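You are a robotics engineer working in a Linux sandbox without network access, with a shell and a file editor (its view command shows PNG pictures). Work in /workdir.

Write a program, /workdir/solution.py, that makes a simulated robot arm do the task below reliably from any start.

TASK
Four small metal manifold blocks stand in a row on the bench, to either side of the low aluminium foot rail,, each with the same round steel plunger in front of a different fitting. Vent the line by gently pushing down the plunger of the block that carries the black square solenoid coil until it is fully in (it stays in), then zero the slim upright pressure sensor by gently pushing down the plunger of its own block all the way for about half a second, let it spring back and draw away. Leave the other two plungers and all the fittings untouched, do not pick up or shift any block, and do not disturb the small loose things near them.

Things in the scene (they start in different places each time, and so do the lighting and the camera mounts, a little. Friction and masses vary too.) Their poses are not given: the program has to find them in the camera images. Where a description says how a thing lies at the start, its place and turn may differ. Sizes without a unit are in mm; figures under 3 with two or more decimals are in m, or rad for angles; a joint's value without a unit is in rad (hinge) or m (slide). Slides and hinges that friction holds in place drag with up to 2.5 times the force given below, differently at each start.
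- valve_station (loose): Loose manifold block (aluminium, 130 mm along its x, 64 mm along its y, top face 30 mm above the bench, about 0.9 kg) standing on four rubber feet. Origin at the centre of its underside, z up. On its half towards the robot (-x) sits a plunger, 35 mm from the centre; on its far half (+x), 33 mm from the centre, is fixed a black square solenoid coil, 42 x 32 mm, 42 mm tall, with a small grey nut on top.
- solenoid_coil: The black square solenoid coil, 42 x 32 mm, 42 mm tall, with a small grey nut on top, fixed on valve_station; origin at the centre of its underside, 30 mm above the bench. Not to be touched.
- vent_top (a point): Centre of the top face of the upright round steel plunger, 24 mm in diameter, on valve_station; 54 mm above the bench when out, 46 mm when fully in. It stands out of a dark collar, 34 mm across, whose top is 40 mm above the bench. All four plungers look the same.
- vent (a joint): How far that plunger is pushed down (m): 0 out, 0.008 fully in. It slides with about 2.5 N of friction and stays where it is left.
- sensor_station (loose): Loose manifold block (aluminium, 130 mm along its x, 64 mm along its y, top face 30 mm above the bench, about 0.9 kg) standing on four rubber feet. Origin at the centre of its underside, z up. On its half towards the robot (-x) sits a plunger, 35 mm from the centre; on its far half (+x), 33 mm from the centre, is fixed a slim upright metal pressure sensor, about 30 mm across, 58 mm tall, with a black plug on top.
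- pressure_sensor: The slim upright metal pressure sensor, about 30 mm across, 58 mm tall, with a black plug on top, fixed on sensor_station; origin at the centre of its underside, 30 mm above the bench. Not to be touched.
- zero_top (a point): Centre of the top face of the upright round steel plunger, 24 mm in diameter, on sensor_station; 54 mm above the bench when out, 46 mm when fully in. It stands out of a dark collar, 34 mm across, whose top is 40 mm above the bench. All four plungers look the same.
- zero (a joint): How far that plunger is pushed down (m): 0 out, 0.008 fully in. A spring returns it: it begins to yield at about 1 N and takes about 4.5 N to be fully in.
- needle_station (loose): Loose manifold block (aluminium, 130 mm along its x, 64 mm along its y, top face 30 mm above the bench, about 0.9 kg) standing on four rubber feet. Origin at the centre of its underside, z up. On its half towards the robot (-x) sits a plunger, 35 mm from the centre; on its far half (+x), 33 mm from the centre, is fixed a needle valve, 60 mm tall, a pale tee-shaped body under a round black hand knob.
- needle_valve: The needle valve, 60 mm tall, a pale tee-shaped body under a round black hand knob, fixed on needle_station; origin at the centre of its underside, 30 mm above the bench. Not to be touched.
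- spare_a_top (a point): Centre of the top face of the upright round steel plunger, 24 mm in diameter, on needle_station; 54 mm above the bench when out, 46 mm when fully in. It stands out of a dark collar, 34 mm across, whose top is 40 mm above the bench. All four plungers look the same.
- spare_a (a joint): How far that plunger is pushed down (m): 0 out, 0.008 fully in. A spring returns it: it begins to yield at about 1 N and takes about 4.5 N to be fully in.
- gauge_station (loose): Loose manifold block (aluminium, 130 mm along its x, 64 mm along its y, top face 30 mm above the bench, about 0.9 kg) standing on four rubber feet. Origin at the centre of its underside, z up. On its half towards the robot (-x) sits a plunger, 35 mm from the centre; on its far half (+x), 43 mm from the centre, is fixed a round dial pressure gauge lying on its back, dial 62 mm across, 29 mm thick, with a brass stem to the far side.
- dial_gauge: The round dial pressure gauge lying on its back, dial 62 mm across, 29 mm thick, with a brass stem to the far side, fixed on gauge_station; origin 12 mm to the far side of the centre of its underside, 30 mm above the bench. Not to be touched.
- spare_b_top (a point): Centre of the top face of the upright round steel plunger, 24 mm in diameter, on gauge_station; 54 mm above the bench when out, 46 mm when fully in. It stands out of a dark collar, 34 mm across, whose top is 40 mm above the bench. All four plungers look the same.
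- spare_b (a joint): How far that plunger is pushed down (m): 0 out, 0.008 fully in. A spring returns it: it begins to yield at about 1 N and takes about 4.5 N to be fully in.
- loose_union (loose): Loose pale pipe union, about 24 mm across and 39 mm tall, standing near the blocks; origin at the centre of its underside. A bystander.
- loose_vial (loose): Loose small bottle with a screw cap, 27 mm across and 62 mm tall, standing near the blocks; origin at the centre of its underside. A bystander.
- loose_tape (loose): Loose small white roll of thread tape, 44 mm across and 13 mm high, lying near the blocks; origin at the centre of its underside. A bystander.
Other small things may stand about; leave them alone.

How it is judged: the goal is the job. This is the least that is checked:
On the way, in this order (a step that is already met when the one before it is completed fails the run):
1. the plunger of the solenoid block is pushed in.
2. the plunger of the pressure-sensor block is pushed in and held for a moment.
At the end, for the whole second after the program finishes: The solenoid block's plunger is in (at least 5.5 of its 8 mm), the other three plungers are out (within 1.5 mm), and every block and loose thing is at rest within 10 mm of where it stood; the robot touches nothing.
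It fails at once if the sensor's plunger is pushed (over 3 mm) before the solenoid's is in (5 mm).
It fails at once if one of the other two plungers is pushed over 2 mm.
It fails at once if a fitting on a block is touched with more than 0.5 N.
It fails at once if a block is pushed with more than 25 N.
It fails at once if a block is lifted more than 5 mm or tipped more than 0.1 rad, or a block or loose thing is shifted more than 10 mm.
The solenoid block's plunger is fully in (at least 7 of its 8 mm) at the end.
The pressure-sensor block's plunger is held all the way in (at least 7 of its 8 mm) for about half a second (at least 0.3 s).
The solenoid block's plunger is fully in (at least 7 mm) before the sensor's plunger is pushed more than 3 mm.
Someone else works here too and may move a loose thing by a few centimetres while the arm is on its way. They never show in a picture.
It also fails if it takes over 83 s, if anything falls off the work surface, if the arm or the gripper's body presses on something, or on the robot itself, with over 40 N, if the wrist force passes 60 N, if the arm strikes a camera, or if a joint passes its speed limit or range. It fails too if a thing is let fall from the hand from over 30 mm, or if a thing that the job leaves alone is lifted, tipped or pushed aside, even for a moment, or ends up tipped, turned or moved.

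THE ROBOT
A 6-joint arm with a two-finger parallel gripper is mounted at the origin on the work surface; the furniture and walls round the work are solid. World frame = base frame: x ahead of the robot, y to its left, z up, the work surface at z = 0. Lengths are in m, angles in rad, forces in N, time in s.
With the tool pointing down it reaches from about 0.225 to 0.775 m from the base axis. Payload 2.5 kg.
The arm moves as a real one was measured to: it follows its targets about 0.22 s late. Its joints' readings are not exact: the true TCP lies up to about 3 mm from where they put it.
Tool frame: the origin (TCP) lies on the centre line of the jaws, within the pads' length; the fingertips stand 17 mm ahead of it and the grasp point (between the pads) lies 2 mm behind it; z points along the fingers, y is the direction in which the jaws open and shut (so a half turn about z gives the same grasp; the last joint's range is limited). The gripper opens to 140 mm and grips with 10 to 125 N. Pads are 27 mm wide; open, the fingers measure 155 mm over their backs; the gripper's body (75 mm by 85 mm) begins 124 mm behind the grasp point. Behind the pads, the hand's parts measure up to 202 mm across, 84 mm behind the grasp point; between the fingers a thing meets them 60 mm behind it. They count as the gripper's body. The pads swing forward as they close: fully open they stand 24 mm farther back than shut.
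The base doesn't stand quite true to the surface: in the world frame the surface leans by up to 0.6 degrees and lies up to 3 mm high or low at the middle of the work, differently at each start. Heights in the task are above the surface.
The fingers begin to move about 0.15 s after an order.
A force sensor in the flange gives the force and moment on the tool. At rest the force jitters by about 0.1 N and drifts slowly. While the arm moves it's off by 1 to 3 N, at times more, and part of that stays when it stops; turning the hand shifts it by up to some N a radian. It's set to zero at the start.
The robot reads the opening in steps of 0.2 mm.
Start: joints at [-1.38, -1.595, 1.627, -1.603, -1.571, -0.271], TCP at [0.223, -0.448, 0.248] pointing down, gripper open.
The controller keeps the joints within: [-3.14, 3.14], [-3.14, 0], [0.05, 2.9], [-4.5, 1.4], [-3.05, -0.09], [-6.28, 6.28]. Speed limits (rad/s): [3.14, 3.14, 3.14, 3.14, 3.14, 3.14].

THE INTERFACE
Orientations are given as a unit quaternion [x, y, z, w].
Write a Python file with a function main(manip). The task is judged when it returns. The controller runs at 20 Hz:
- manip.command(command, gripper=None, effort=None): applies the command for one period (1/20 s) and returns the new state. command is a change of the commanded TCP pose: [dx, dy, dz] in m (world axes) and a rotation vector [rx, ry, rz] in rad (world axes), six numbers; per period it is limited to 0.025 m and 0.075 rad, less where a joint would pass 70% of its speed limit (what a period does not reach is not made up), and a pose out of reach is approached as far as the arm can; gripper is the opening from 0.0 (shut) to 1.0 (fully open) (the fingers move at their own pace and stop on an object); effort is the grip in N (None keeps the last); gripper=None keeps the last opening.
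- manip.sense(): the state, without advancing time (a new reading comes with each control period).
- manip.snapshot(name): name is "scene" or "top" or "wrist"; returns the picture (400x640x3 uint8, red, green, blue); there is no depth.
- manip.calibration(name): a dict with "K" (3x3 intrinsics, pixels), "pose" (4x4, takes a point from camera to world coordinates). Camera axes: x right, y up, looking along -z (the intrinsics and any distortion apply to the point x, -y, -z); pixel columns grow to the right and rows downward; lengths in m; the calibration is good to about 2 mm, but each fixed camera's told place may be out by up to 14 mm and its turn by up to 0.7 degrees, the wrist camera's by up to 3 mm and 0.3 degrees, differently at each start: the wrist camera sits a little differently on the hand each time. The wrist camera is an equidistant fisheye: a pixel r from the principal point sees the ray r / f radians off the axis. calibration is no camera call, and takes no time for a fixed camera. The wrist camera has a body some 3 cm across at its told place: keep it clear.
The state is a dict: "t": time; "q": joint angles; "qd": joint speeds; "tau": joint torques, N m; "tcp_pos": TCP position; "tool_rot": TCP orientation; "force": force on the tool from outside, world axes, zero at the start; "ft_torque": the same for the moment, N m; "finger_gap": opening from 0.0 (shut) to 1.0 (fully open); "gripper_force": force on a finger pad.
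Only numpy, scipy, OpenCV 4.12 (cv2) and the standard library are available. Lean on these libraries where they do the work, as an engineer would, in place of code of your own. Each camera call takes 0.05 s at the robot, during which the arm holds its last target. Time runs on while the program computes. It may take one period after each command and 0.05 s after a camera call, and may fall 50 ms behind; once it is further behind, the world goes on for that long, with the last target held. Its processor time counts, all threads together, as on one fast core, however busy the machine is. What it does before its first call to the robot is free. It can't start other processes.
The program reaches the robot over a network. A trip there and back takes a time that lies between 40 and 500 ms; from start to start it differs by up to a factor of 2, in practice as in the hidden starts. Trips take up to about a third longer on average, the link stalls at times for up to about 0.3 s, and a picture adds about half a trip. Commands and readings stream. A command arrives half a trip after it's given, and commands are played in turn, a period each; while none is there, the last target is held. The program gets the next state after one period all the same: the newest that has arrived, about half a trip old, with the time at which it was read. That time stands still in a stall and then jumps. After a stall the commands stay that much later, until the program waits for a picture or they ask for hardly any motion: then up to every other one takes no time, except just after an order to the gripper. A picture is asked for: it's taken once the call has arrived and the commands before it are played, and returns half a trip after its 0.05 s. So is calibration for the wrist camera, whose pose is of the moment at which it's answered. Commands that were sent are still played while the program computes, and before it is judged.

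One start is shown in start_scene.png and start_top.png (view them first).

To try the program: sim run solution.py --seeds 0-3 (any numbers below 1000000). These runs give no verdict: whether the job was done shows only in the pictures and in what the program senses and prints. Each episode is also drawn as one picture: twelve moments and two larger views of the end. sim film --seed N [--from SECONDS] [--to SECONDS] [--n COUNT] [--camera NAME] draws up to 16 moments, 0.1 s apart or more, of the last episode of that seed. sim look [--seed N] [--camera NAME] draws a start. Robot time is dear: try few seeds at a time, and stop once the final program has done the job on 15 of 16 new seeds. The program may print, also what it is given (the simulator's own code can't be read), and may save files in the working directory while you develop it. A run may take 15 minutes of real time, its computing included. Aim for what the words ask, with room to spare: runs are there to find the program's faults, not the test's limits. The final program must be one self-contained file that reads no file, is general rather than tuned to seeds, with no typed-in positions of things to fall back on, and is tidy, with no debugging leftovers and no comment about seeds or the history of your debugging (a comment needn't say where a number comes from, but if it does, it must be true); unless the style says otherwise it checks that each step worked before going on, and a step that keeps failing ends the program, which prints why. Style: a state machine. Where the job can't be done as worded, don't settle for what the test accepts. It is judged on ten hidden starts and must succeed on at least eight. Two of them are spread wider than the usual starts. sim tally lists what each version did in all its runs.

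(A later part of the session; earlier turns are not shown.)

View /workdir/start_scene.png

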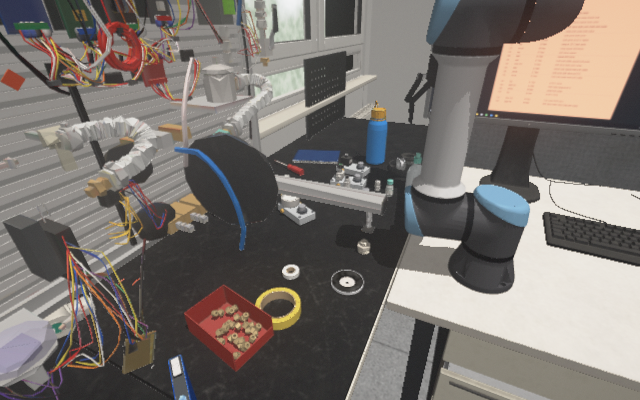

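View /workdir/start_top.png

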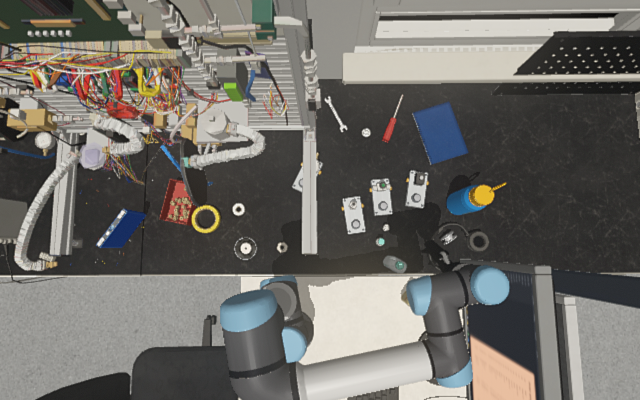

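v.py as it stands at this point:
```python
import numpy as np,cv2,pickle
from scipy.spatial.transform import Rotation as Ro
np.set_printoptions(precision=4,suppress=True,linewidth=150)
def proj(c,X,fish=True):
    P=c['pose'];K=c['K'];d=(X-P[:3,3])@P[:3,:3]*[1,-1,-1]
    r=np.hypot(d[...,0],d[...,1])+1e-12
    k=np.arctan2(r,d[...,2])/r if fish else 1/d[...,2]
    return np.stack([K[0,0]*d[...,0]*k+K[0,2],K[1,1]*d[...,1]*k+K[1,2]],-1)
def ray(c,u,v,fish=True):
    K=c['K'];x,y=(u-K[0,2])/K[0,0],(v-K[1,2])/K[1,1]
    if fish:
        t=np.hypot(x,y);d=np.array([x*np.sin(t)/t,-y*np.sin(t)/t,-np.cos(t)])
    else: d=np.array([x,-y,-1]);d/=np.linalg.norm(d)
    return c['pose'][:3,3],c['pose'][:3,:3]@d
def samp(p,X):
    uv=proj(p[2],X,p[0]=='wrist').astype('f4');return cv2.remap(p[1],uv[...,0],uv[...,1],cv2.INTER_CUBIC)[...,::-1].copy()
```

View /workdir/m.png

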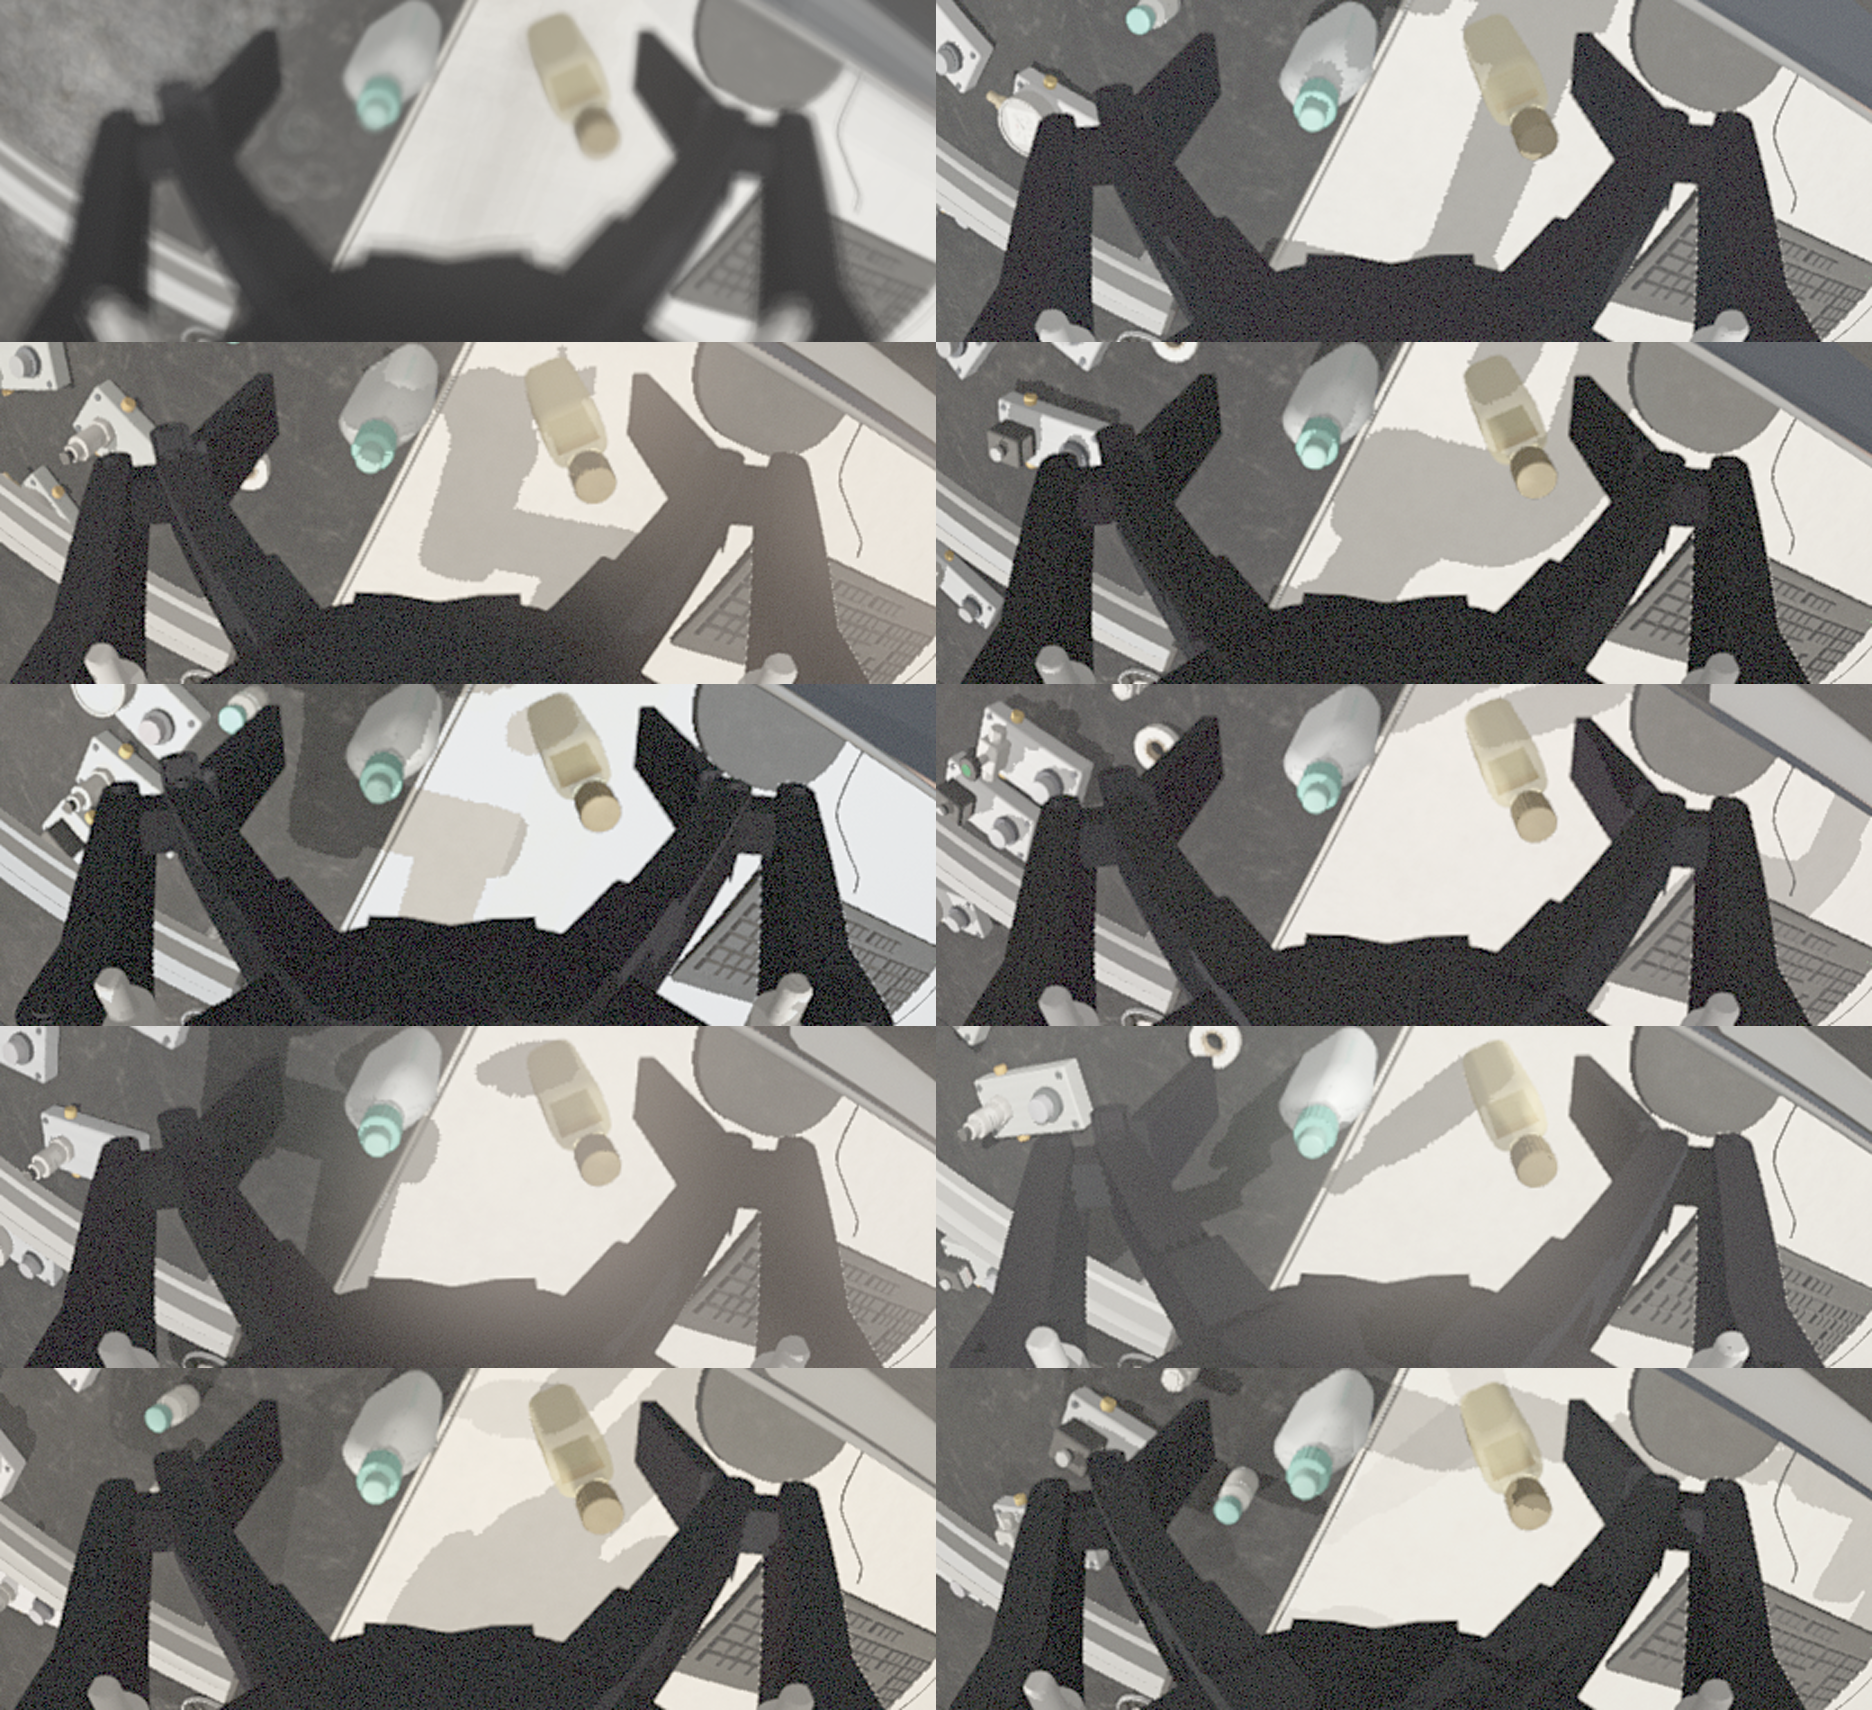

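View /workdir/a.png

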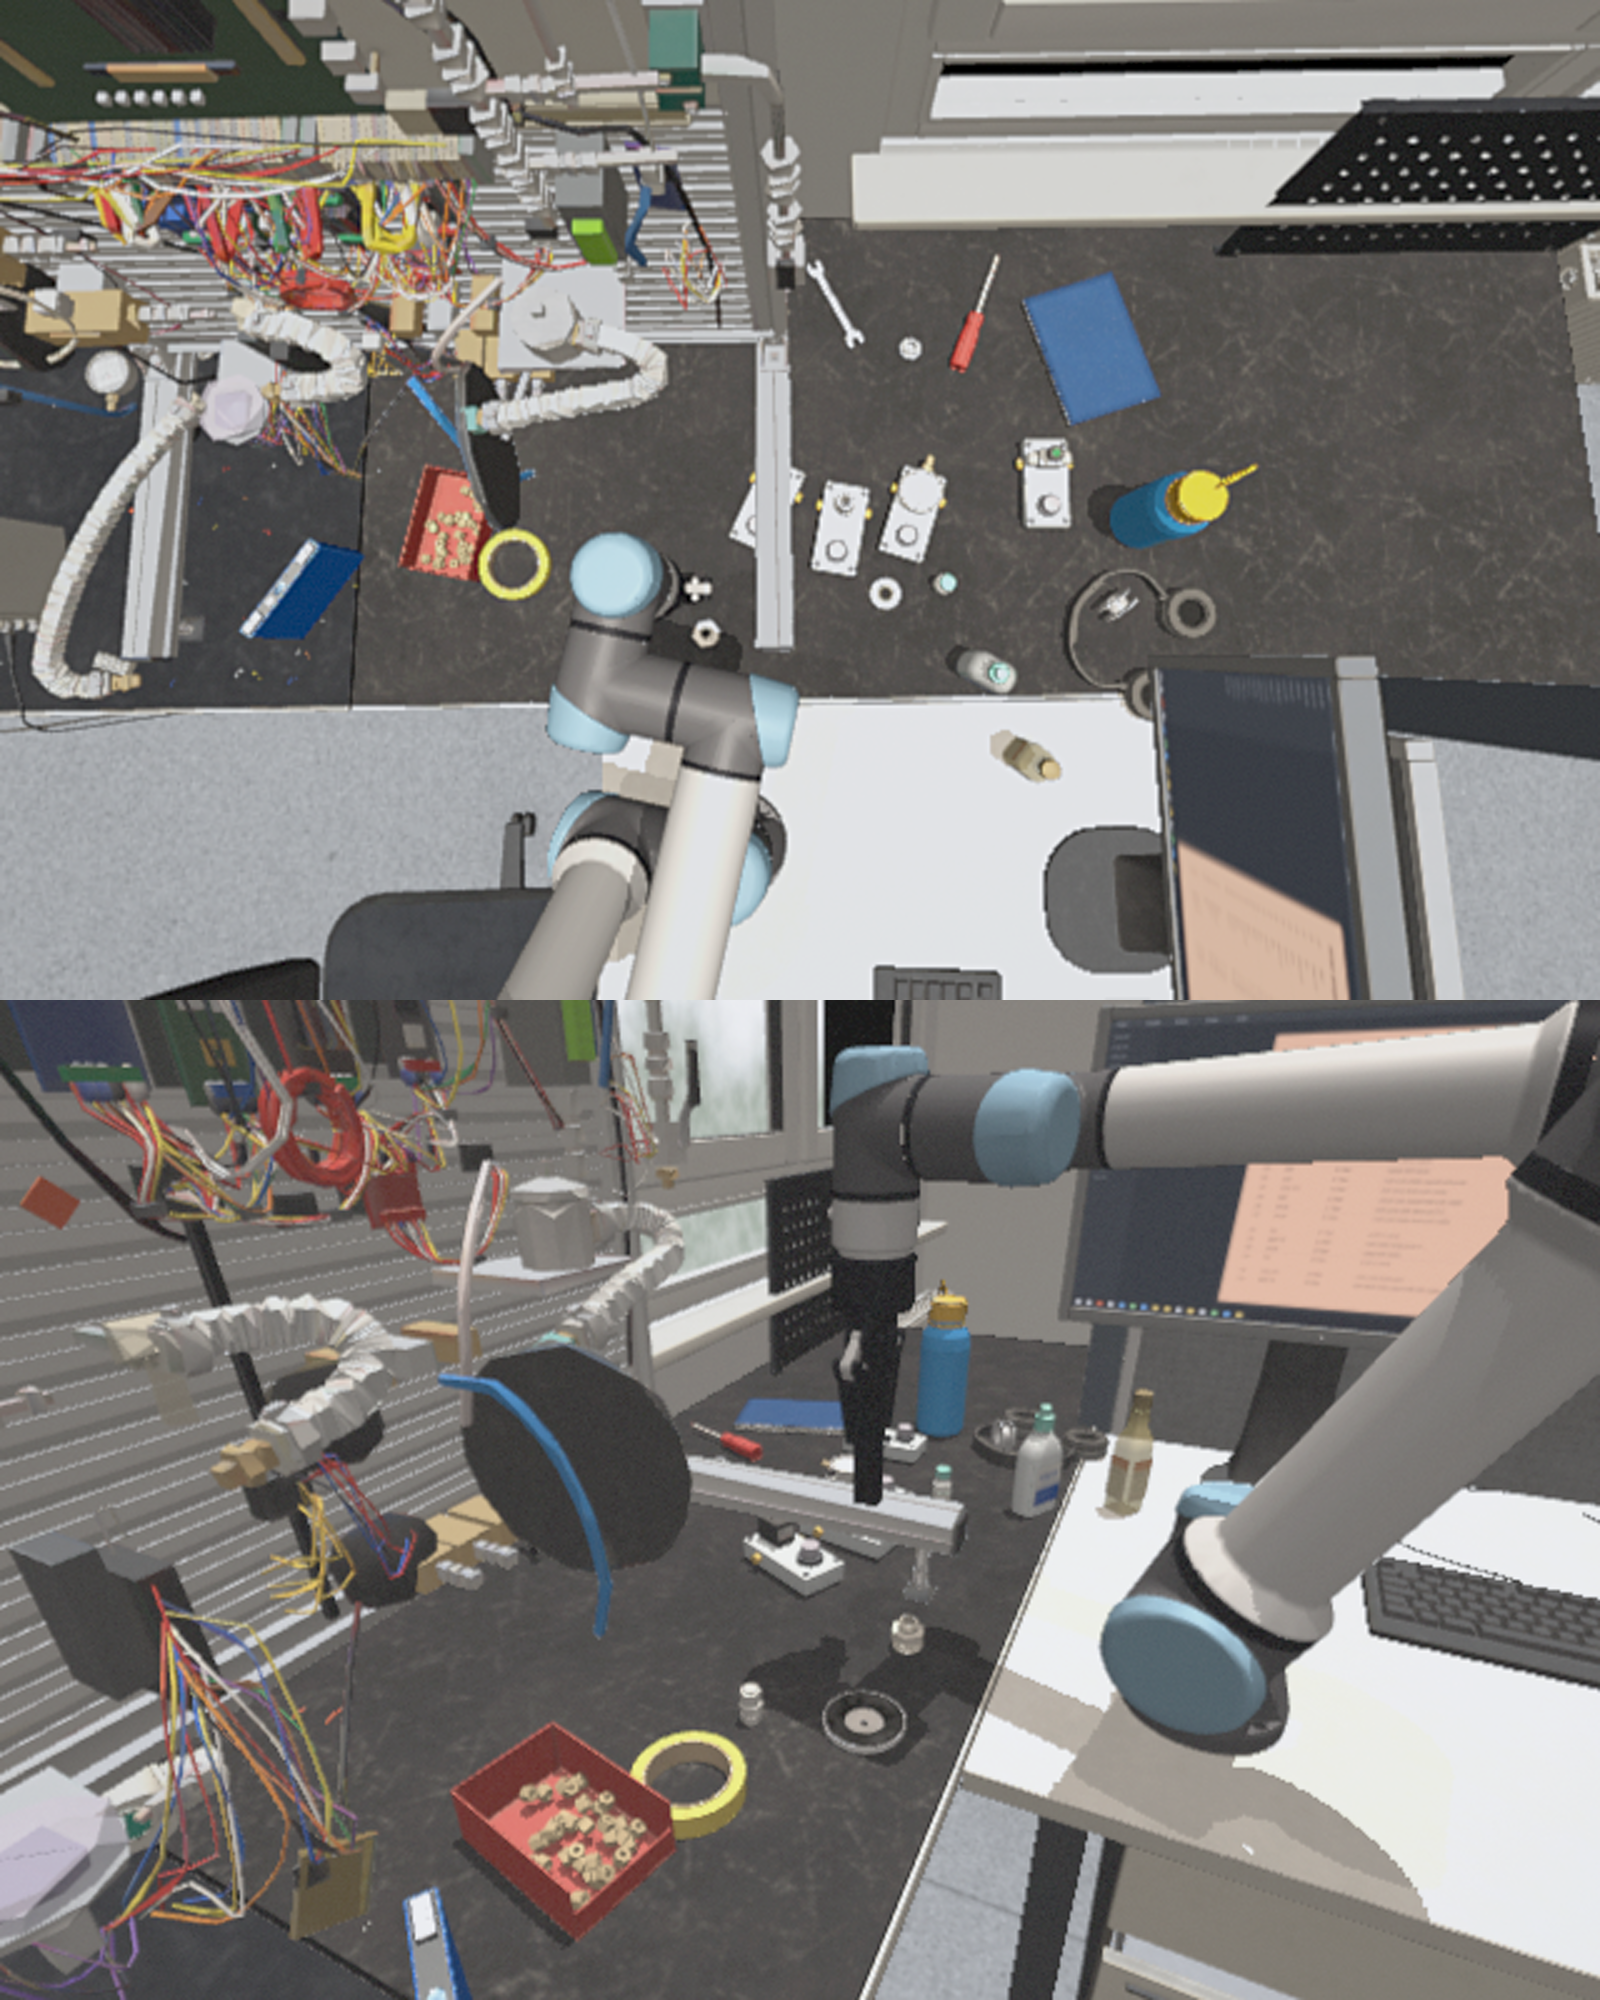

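```bash
cd /workdir; cat > t5.py <<'E'
from v import *
P,L=pickle.load(open('d/e1.pk','rb'));P2,L2=pickle.load(open('d/e2.pk','rb'))
def tri(a,b):
    A=0;B=0
    rs=(ray(P[8][2],a[0]/2.5-.3,a[1]/2.5-.3,0),ray(P[7][2],b[0]/2.5-.3,(b[1]-1000)/2.5-.3,0))
    for p,d in rs:
        M=np.eye(3)-np.outer(d,d);A=A+M;B=B+M@p
    X=np.linalg.solve(A,B);return X,round(np.linalg.norm(np.cross(X-rs[0][0],rs[0][1])),3)
for n,a,b in [('shelf nl',(499,367),(540,1283)),('shelf nr',(623,365),(655,1260)),('shelf fl',(503,266),(435,1268)),('hose0',(590,332),(600,1215)),('hose1',(645,350),(650,1218)),('hose2',(655,380),(672,1245)),('hose3',(570,405),(620,1295)),('hose4',(475,418),(555,1340)),
 ('disc near',(505,528),(690,1490)),('disc far',(475,367),(466,1430)),('blue end',(533,473),(600,1637)),('blue top',(412,380),(442,1378)),('monitor bl',(1158,670),(1065,1318)),('oil',(1048,768),(1143,1392)),('sq',(998,672),(1045,1408)),('green',(595,228),(580,1005)),('green b',(600,262),(582,1058)),('valve',(787,275),(692,1075)),('brass',(700,300),(668,1177)),('foot',(770,620),(920,1590))]: print(n,*tri(a,b))
S=[('b',(.275,-.09,.08),(.70,-.041,.119)),('b',(.69,-.10,0),(.80,.9,1.2)),('b',(.57,.07,.40),(.70,.22,.50)),('b',(.61,-.11,.47),(.70,.22,1.2)),('b',(.42,.235,.13),(.63,.30,.38)),('b',(-.5,-.70,.12),(.235,-.58,.65)),
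('c',(.61,.13,.455),(.57,.045,.42),.025),('c',(.57,.045,.42),(.535,.26,.375),.025),('c',(.455,-.595,0),(.455,-.595,.24),.045),('c',(.24,-.352,0),(.24,-.352,.15),.032)]
def draw(p):
    im=cv2.resize((255*(p[1][...,::-1]/255.)**.7).astype('u1'),None,fx=1.5,fy=1.5)
    def ln(a,b):
        X=np.linspace(a,b,30);
        if (((X-p[2]['pose'][:3,3])@p[2]['pose'][:3,2])>0).any() and p[0]!='wrist':return
        cv2.polylines(im,[(proj(p[2],X,p[0]=='wrist')*1.5).astype('i4')],0,(0,255,0))
    for s in S:
        if s[0]=='b':
            c=np.array([[s[1+(i>>k&1)][k] for k in range(3)] for i in range(8)])
            for i in range(8):
                for k in range(3):
                    if not i>>k&1: ln(c[i],c[i|1<<k])
        else: ln(s[1],s[2])
    return im
o=[draw(p) for p in (P[8],P[7],P[2],P[9],P2[2],P2[4],P2[8],P[12])]
cv2.imwrite('m.png',np.vstack([np.hstack(o[i:i+2]) for i in range(0,8,2)]))
E
python3 t5.py
```

View /workdir/m.png

```text
shelf nl [0.5825 0.2186 0.4129] 0.006
shelf nr [0.5739 0.0796 0.4123] 0.003
shelf fl [0.6989 0.2196 0.415 ] 0.009
hose0 [0.6029 0.1096 0.4541] 0.003
hose1 [0.5856 0.0543 0.4454] 0.004
hose2 [0.5627 0.0493 0.4198] 0.007
hose3 [0.5489 0.1498 0.3907] 0.01
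hose4 [0.5372 0.2564 0.3785] 0.007
disc near [0.4255 0.2528 0.2681] 0.003
disc far [0.6215 0.2881 0.2983] 0.008
blue end [0.5258 0.2709 0.1011] 0.005
blue top [0.5849 0.3332 0.3639] 0.005
monitor bl [ 0.2477 -0.5222  0.2497] 0.013
oil [ 0.1233 -0.4009  0.1889] 0.006
sq [ 0.2408 -0.3504  0.1642] 0.006
green [0.6346 0.0657 0.6265] 0.003
green b [0.6269 0.0741 0.5825] 0.008
valve [ 0.6164 -0.0945  0.5712] 0.009
brass [ 0.617  -0.0123  0.4799] 0.005
foot [ 0.3161 -0.0542  0.0197] 0.004
```

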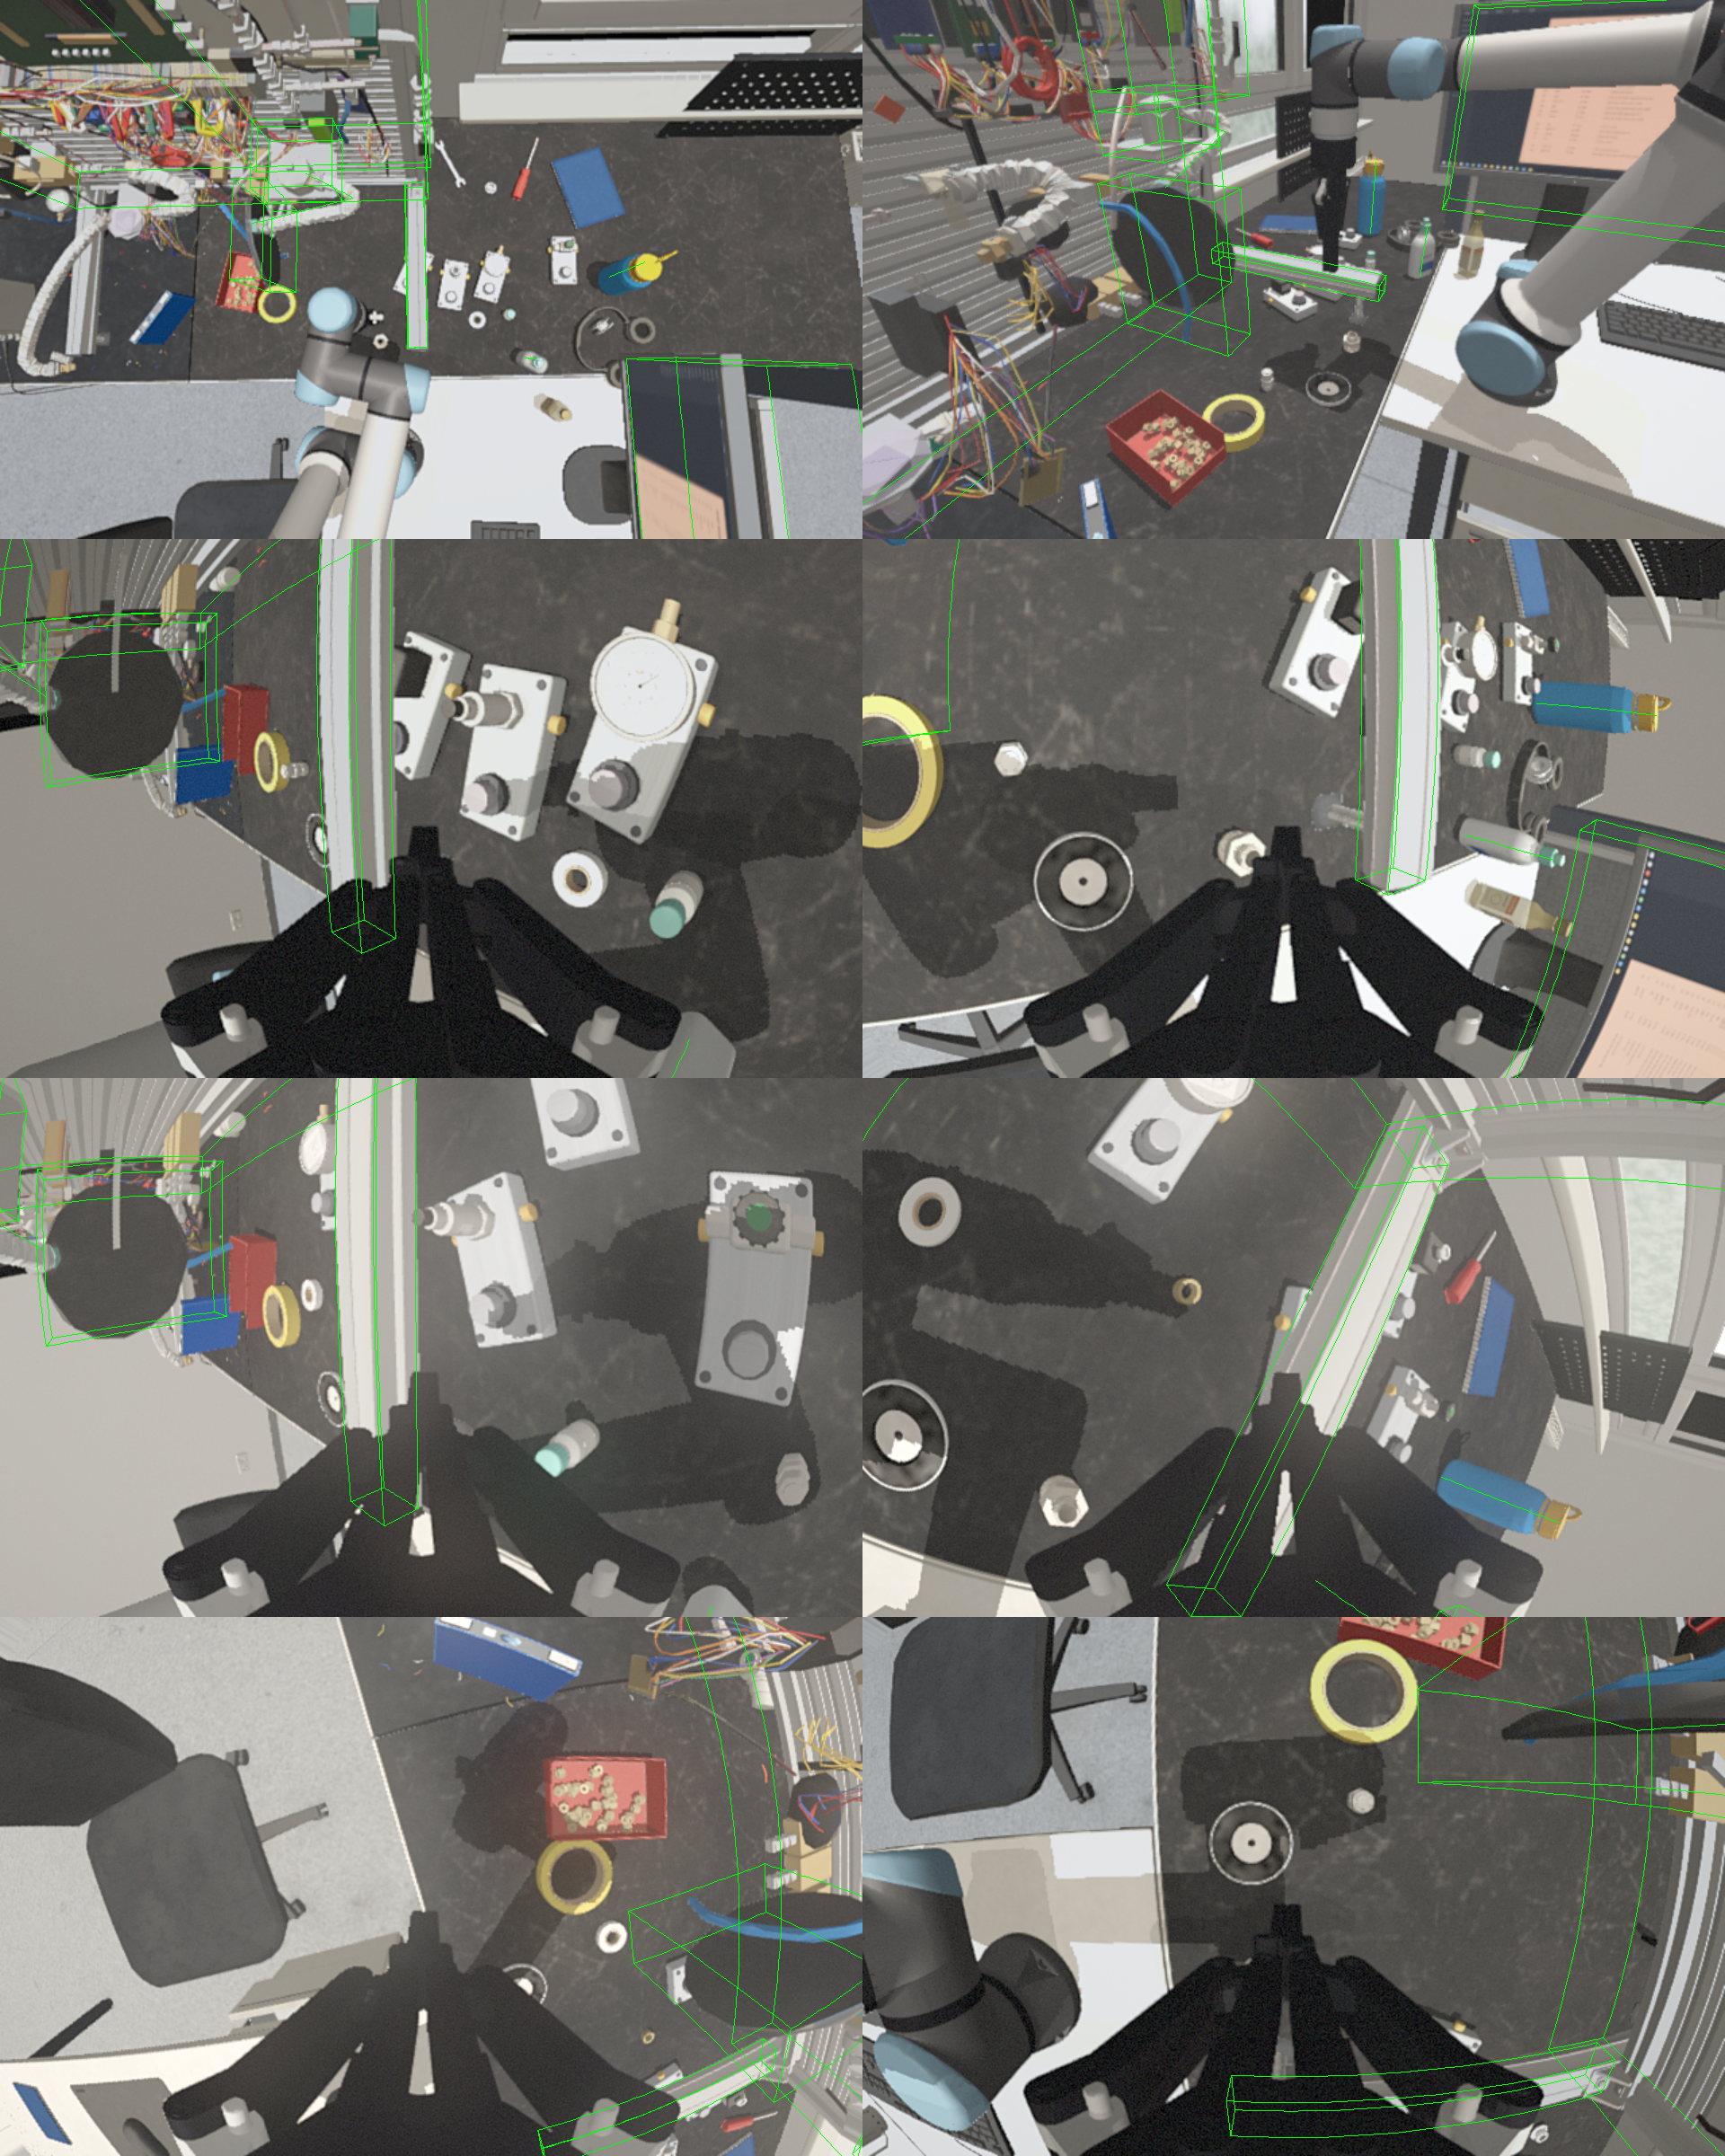

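```bash
cd /workdir; cat > t6.py <<'E'
from v import *
P,L=pickle.load(open('d/e1.pk','rb'));P2,L2=pickle.load(open('d/e2.pk','rb'));o=pickle.load(open('d/e0.pk','rb'))
out=[]
for p,c in [(P[1],(.46,-.16)),(P[0],(.46,-.25)),(P[0],(.505,-.44)),(P[2],(.46,-.16)),(P2[0],(.48,-.32)),(P2[1],(.60,-.22)),(P[9],(.48,-.06)),(P2[2],(.48,-.32))]:
    y,x=np.meshgrid(np.arange(.06,-.06,-.00025),np.arange(.1,-.1,-.00025))
    out.append(samp(p,np.stack([x+c[0],y+c[1],x*0+.03],-1)))
cv2.imwrite('m.png',np.vstack([np.hstack(out[:4]),np.hstack(out[4:])]))
ims=np.array([cv2.imread(f'd/w{i}.png') for i in range(40)])
im=cv2.resize((255*(np.median(ims,0)[215:400,80:560]/255.)**.5).astype('u1'),None,fx=4,fy=4,interpolation=cv2.INTER_CUBIC)
s=o['s'];R=Ro.from_quat(s['tool_rot']).as_matrix()
E=[((13.5,77.5,-7),(13.5,77.5,-50)),((13.5,70,-7),(-13.5,70,-7)),((-13.5,70,-7),(-13.5,70,-60)),((13.5,70,-7),(13.5,77.5,-7)),((13.5,3,-126),(13.5,14,-126)),((13.5,100,-86),(13.5,76,-135)),((13.5,50,-100),(13.5,35,-117))]
for a,b in E:
  for sg in (1,-1):
    X=np.linspace(a,b,10)*[1,sg,1]/1000@R.T+s['tcp_pos'];uv=(proj(o['wrist'][1],X)-[80,215]+.5)*4-.5
    cv2.polylines(im,[uv.round().astype('i4')],0,(0,255,0))
cv2.imwrite('a.png',im)
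E
python3 t6.py
```

View /workdir/m.png

View /workdir/a.png

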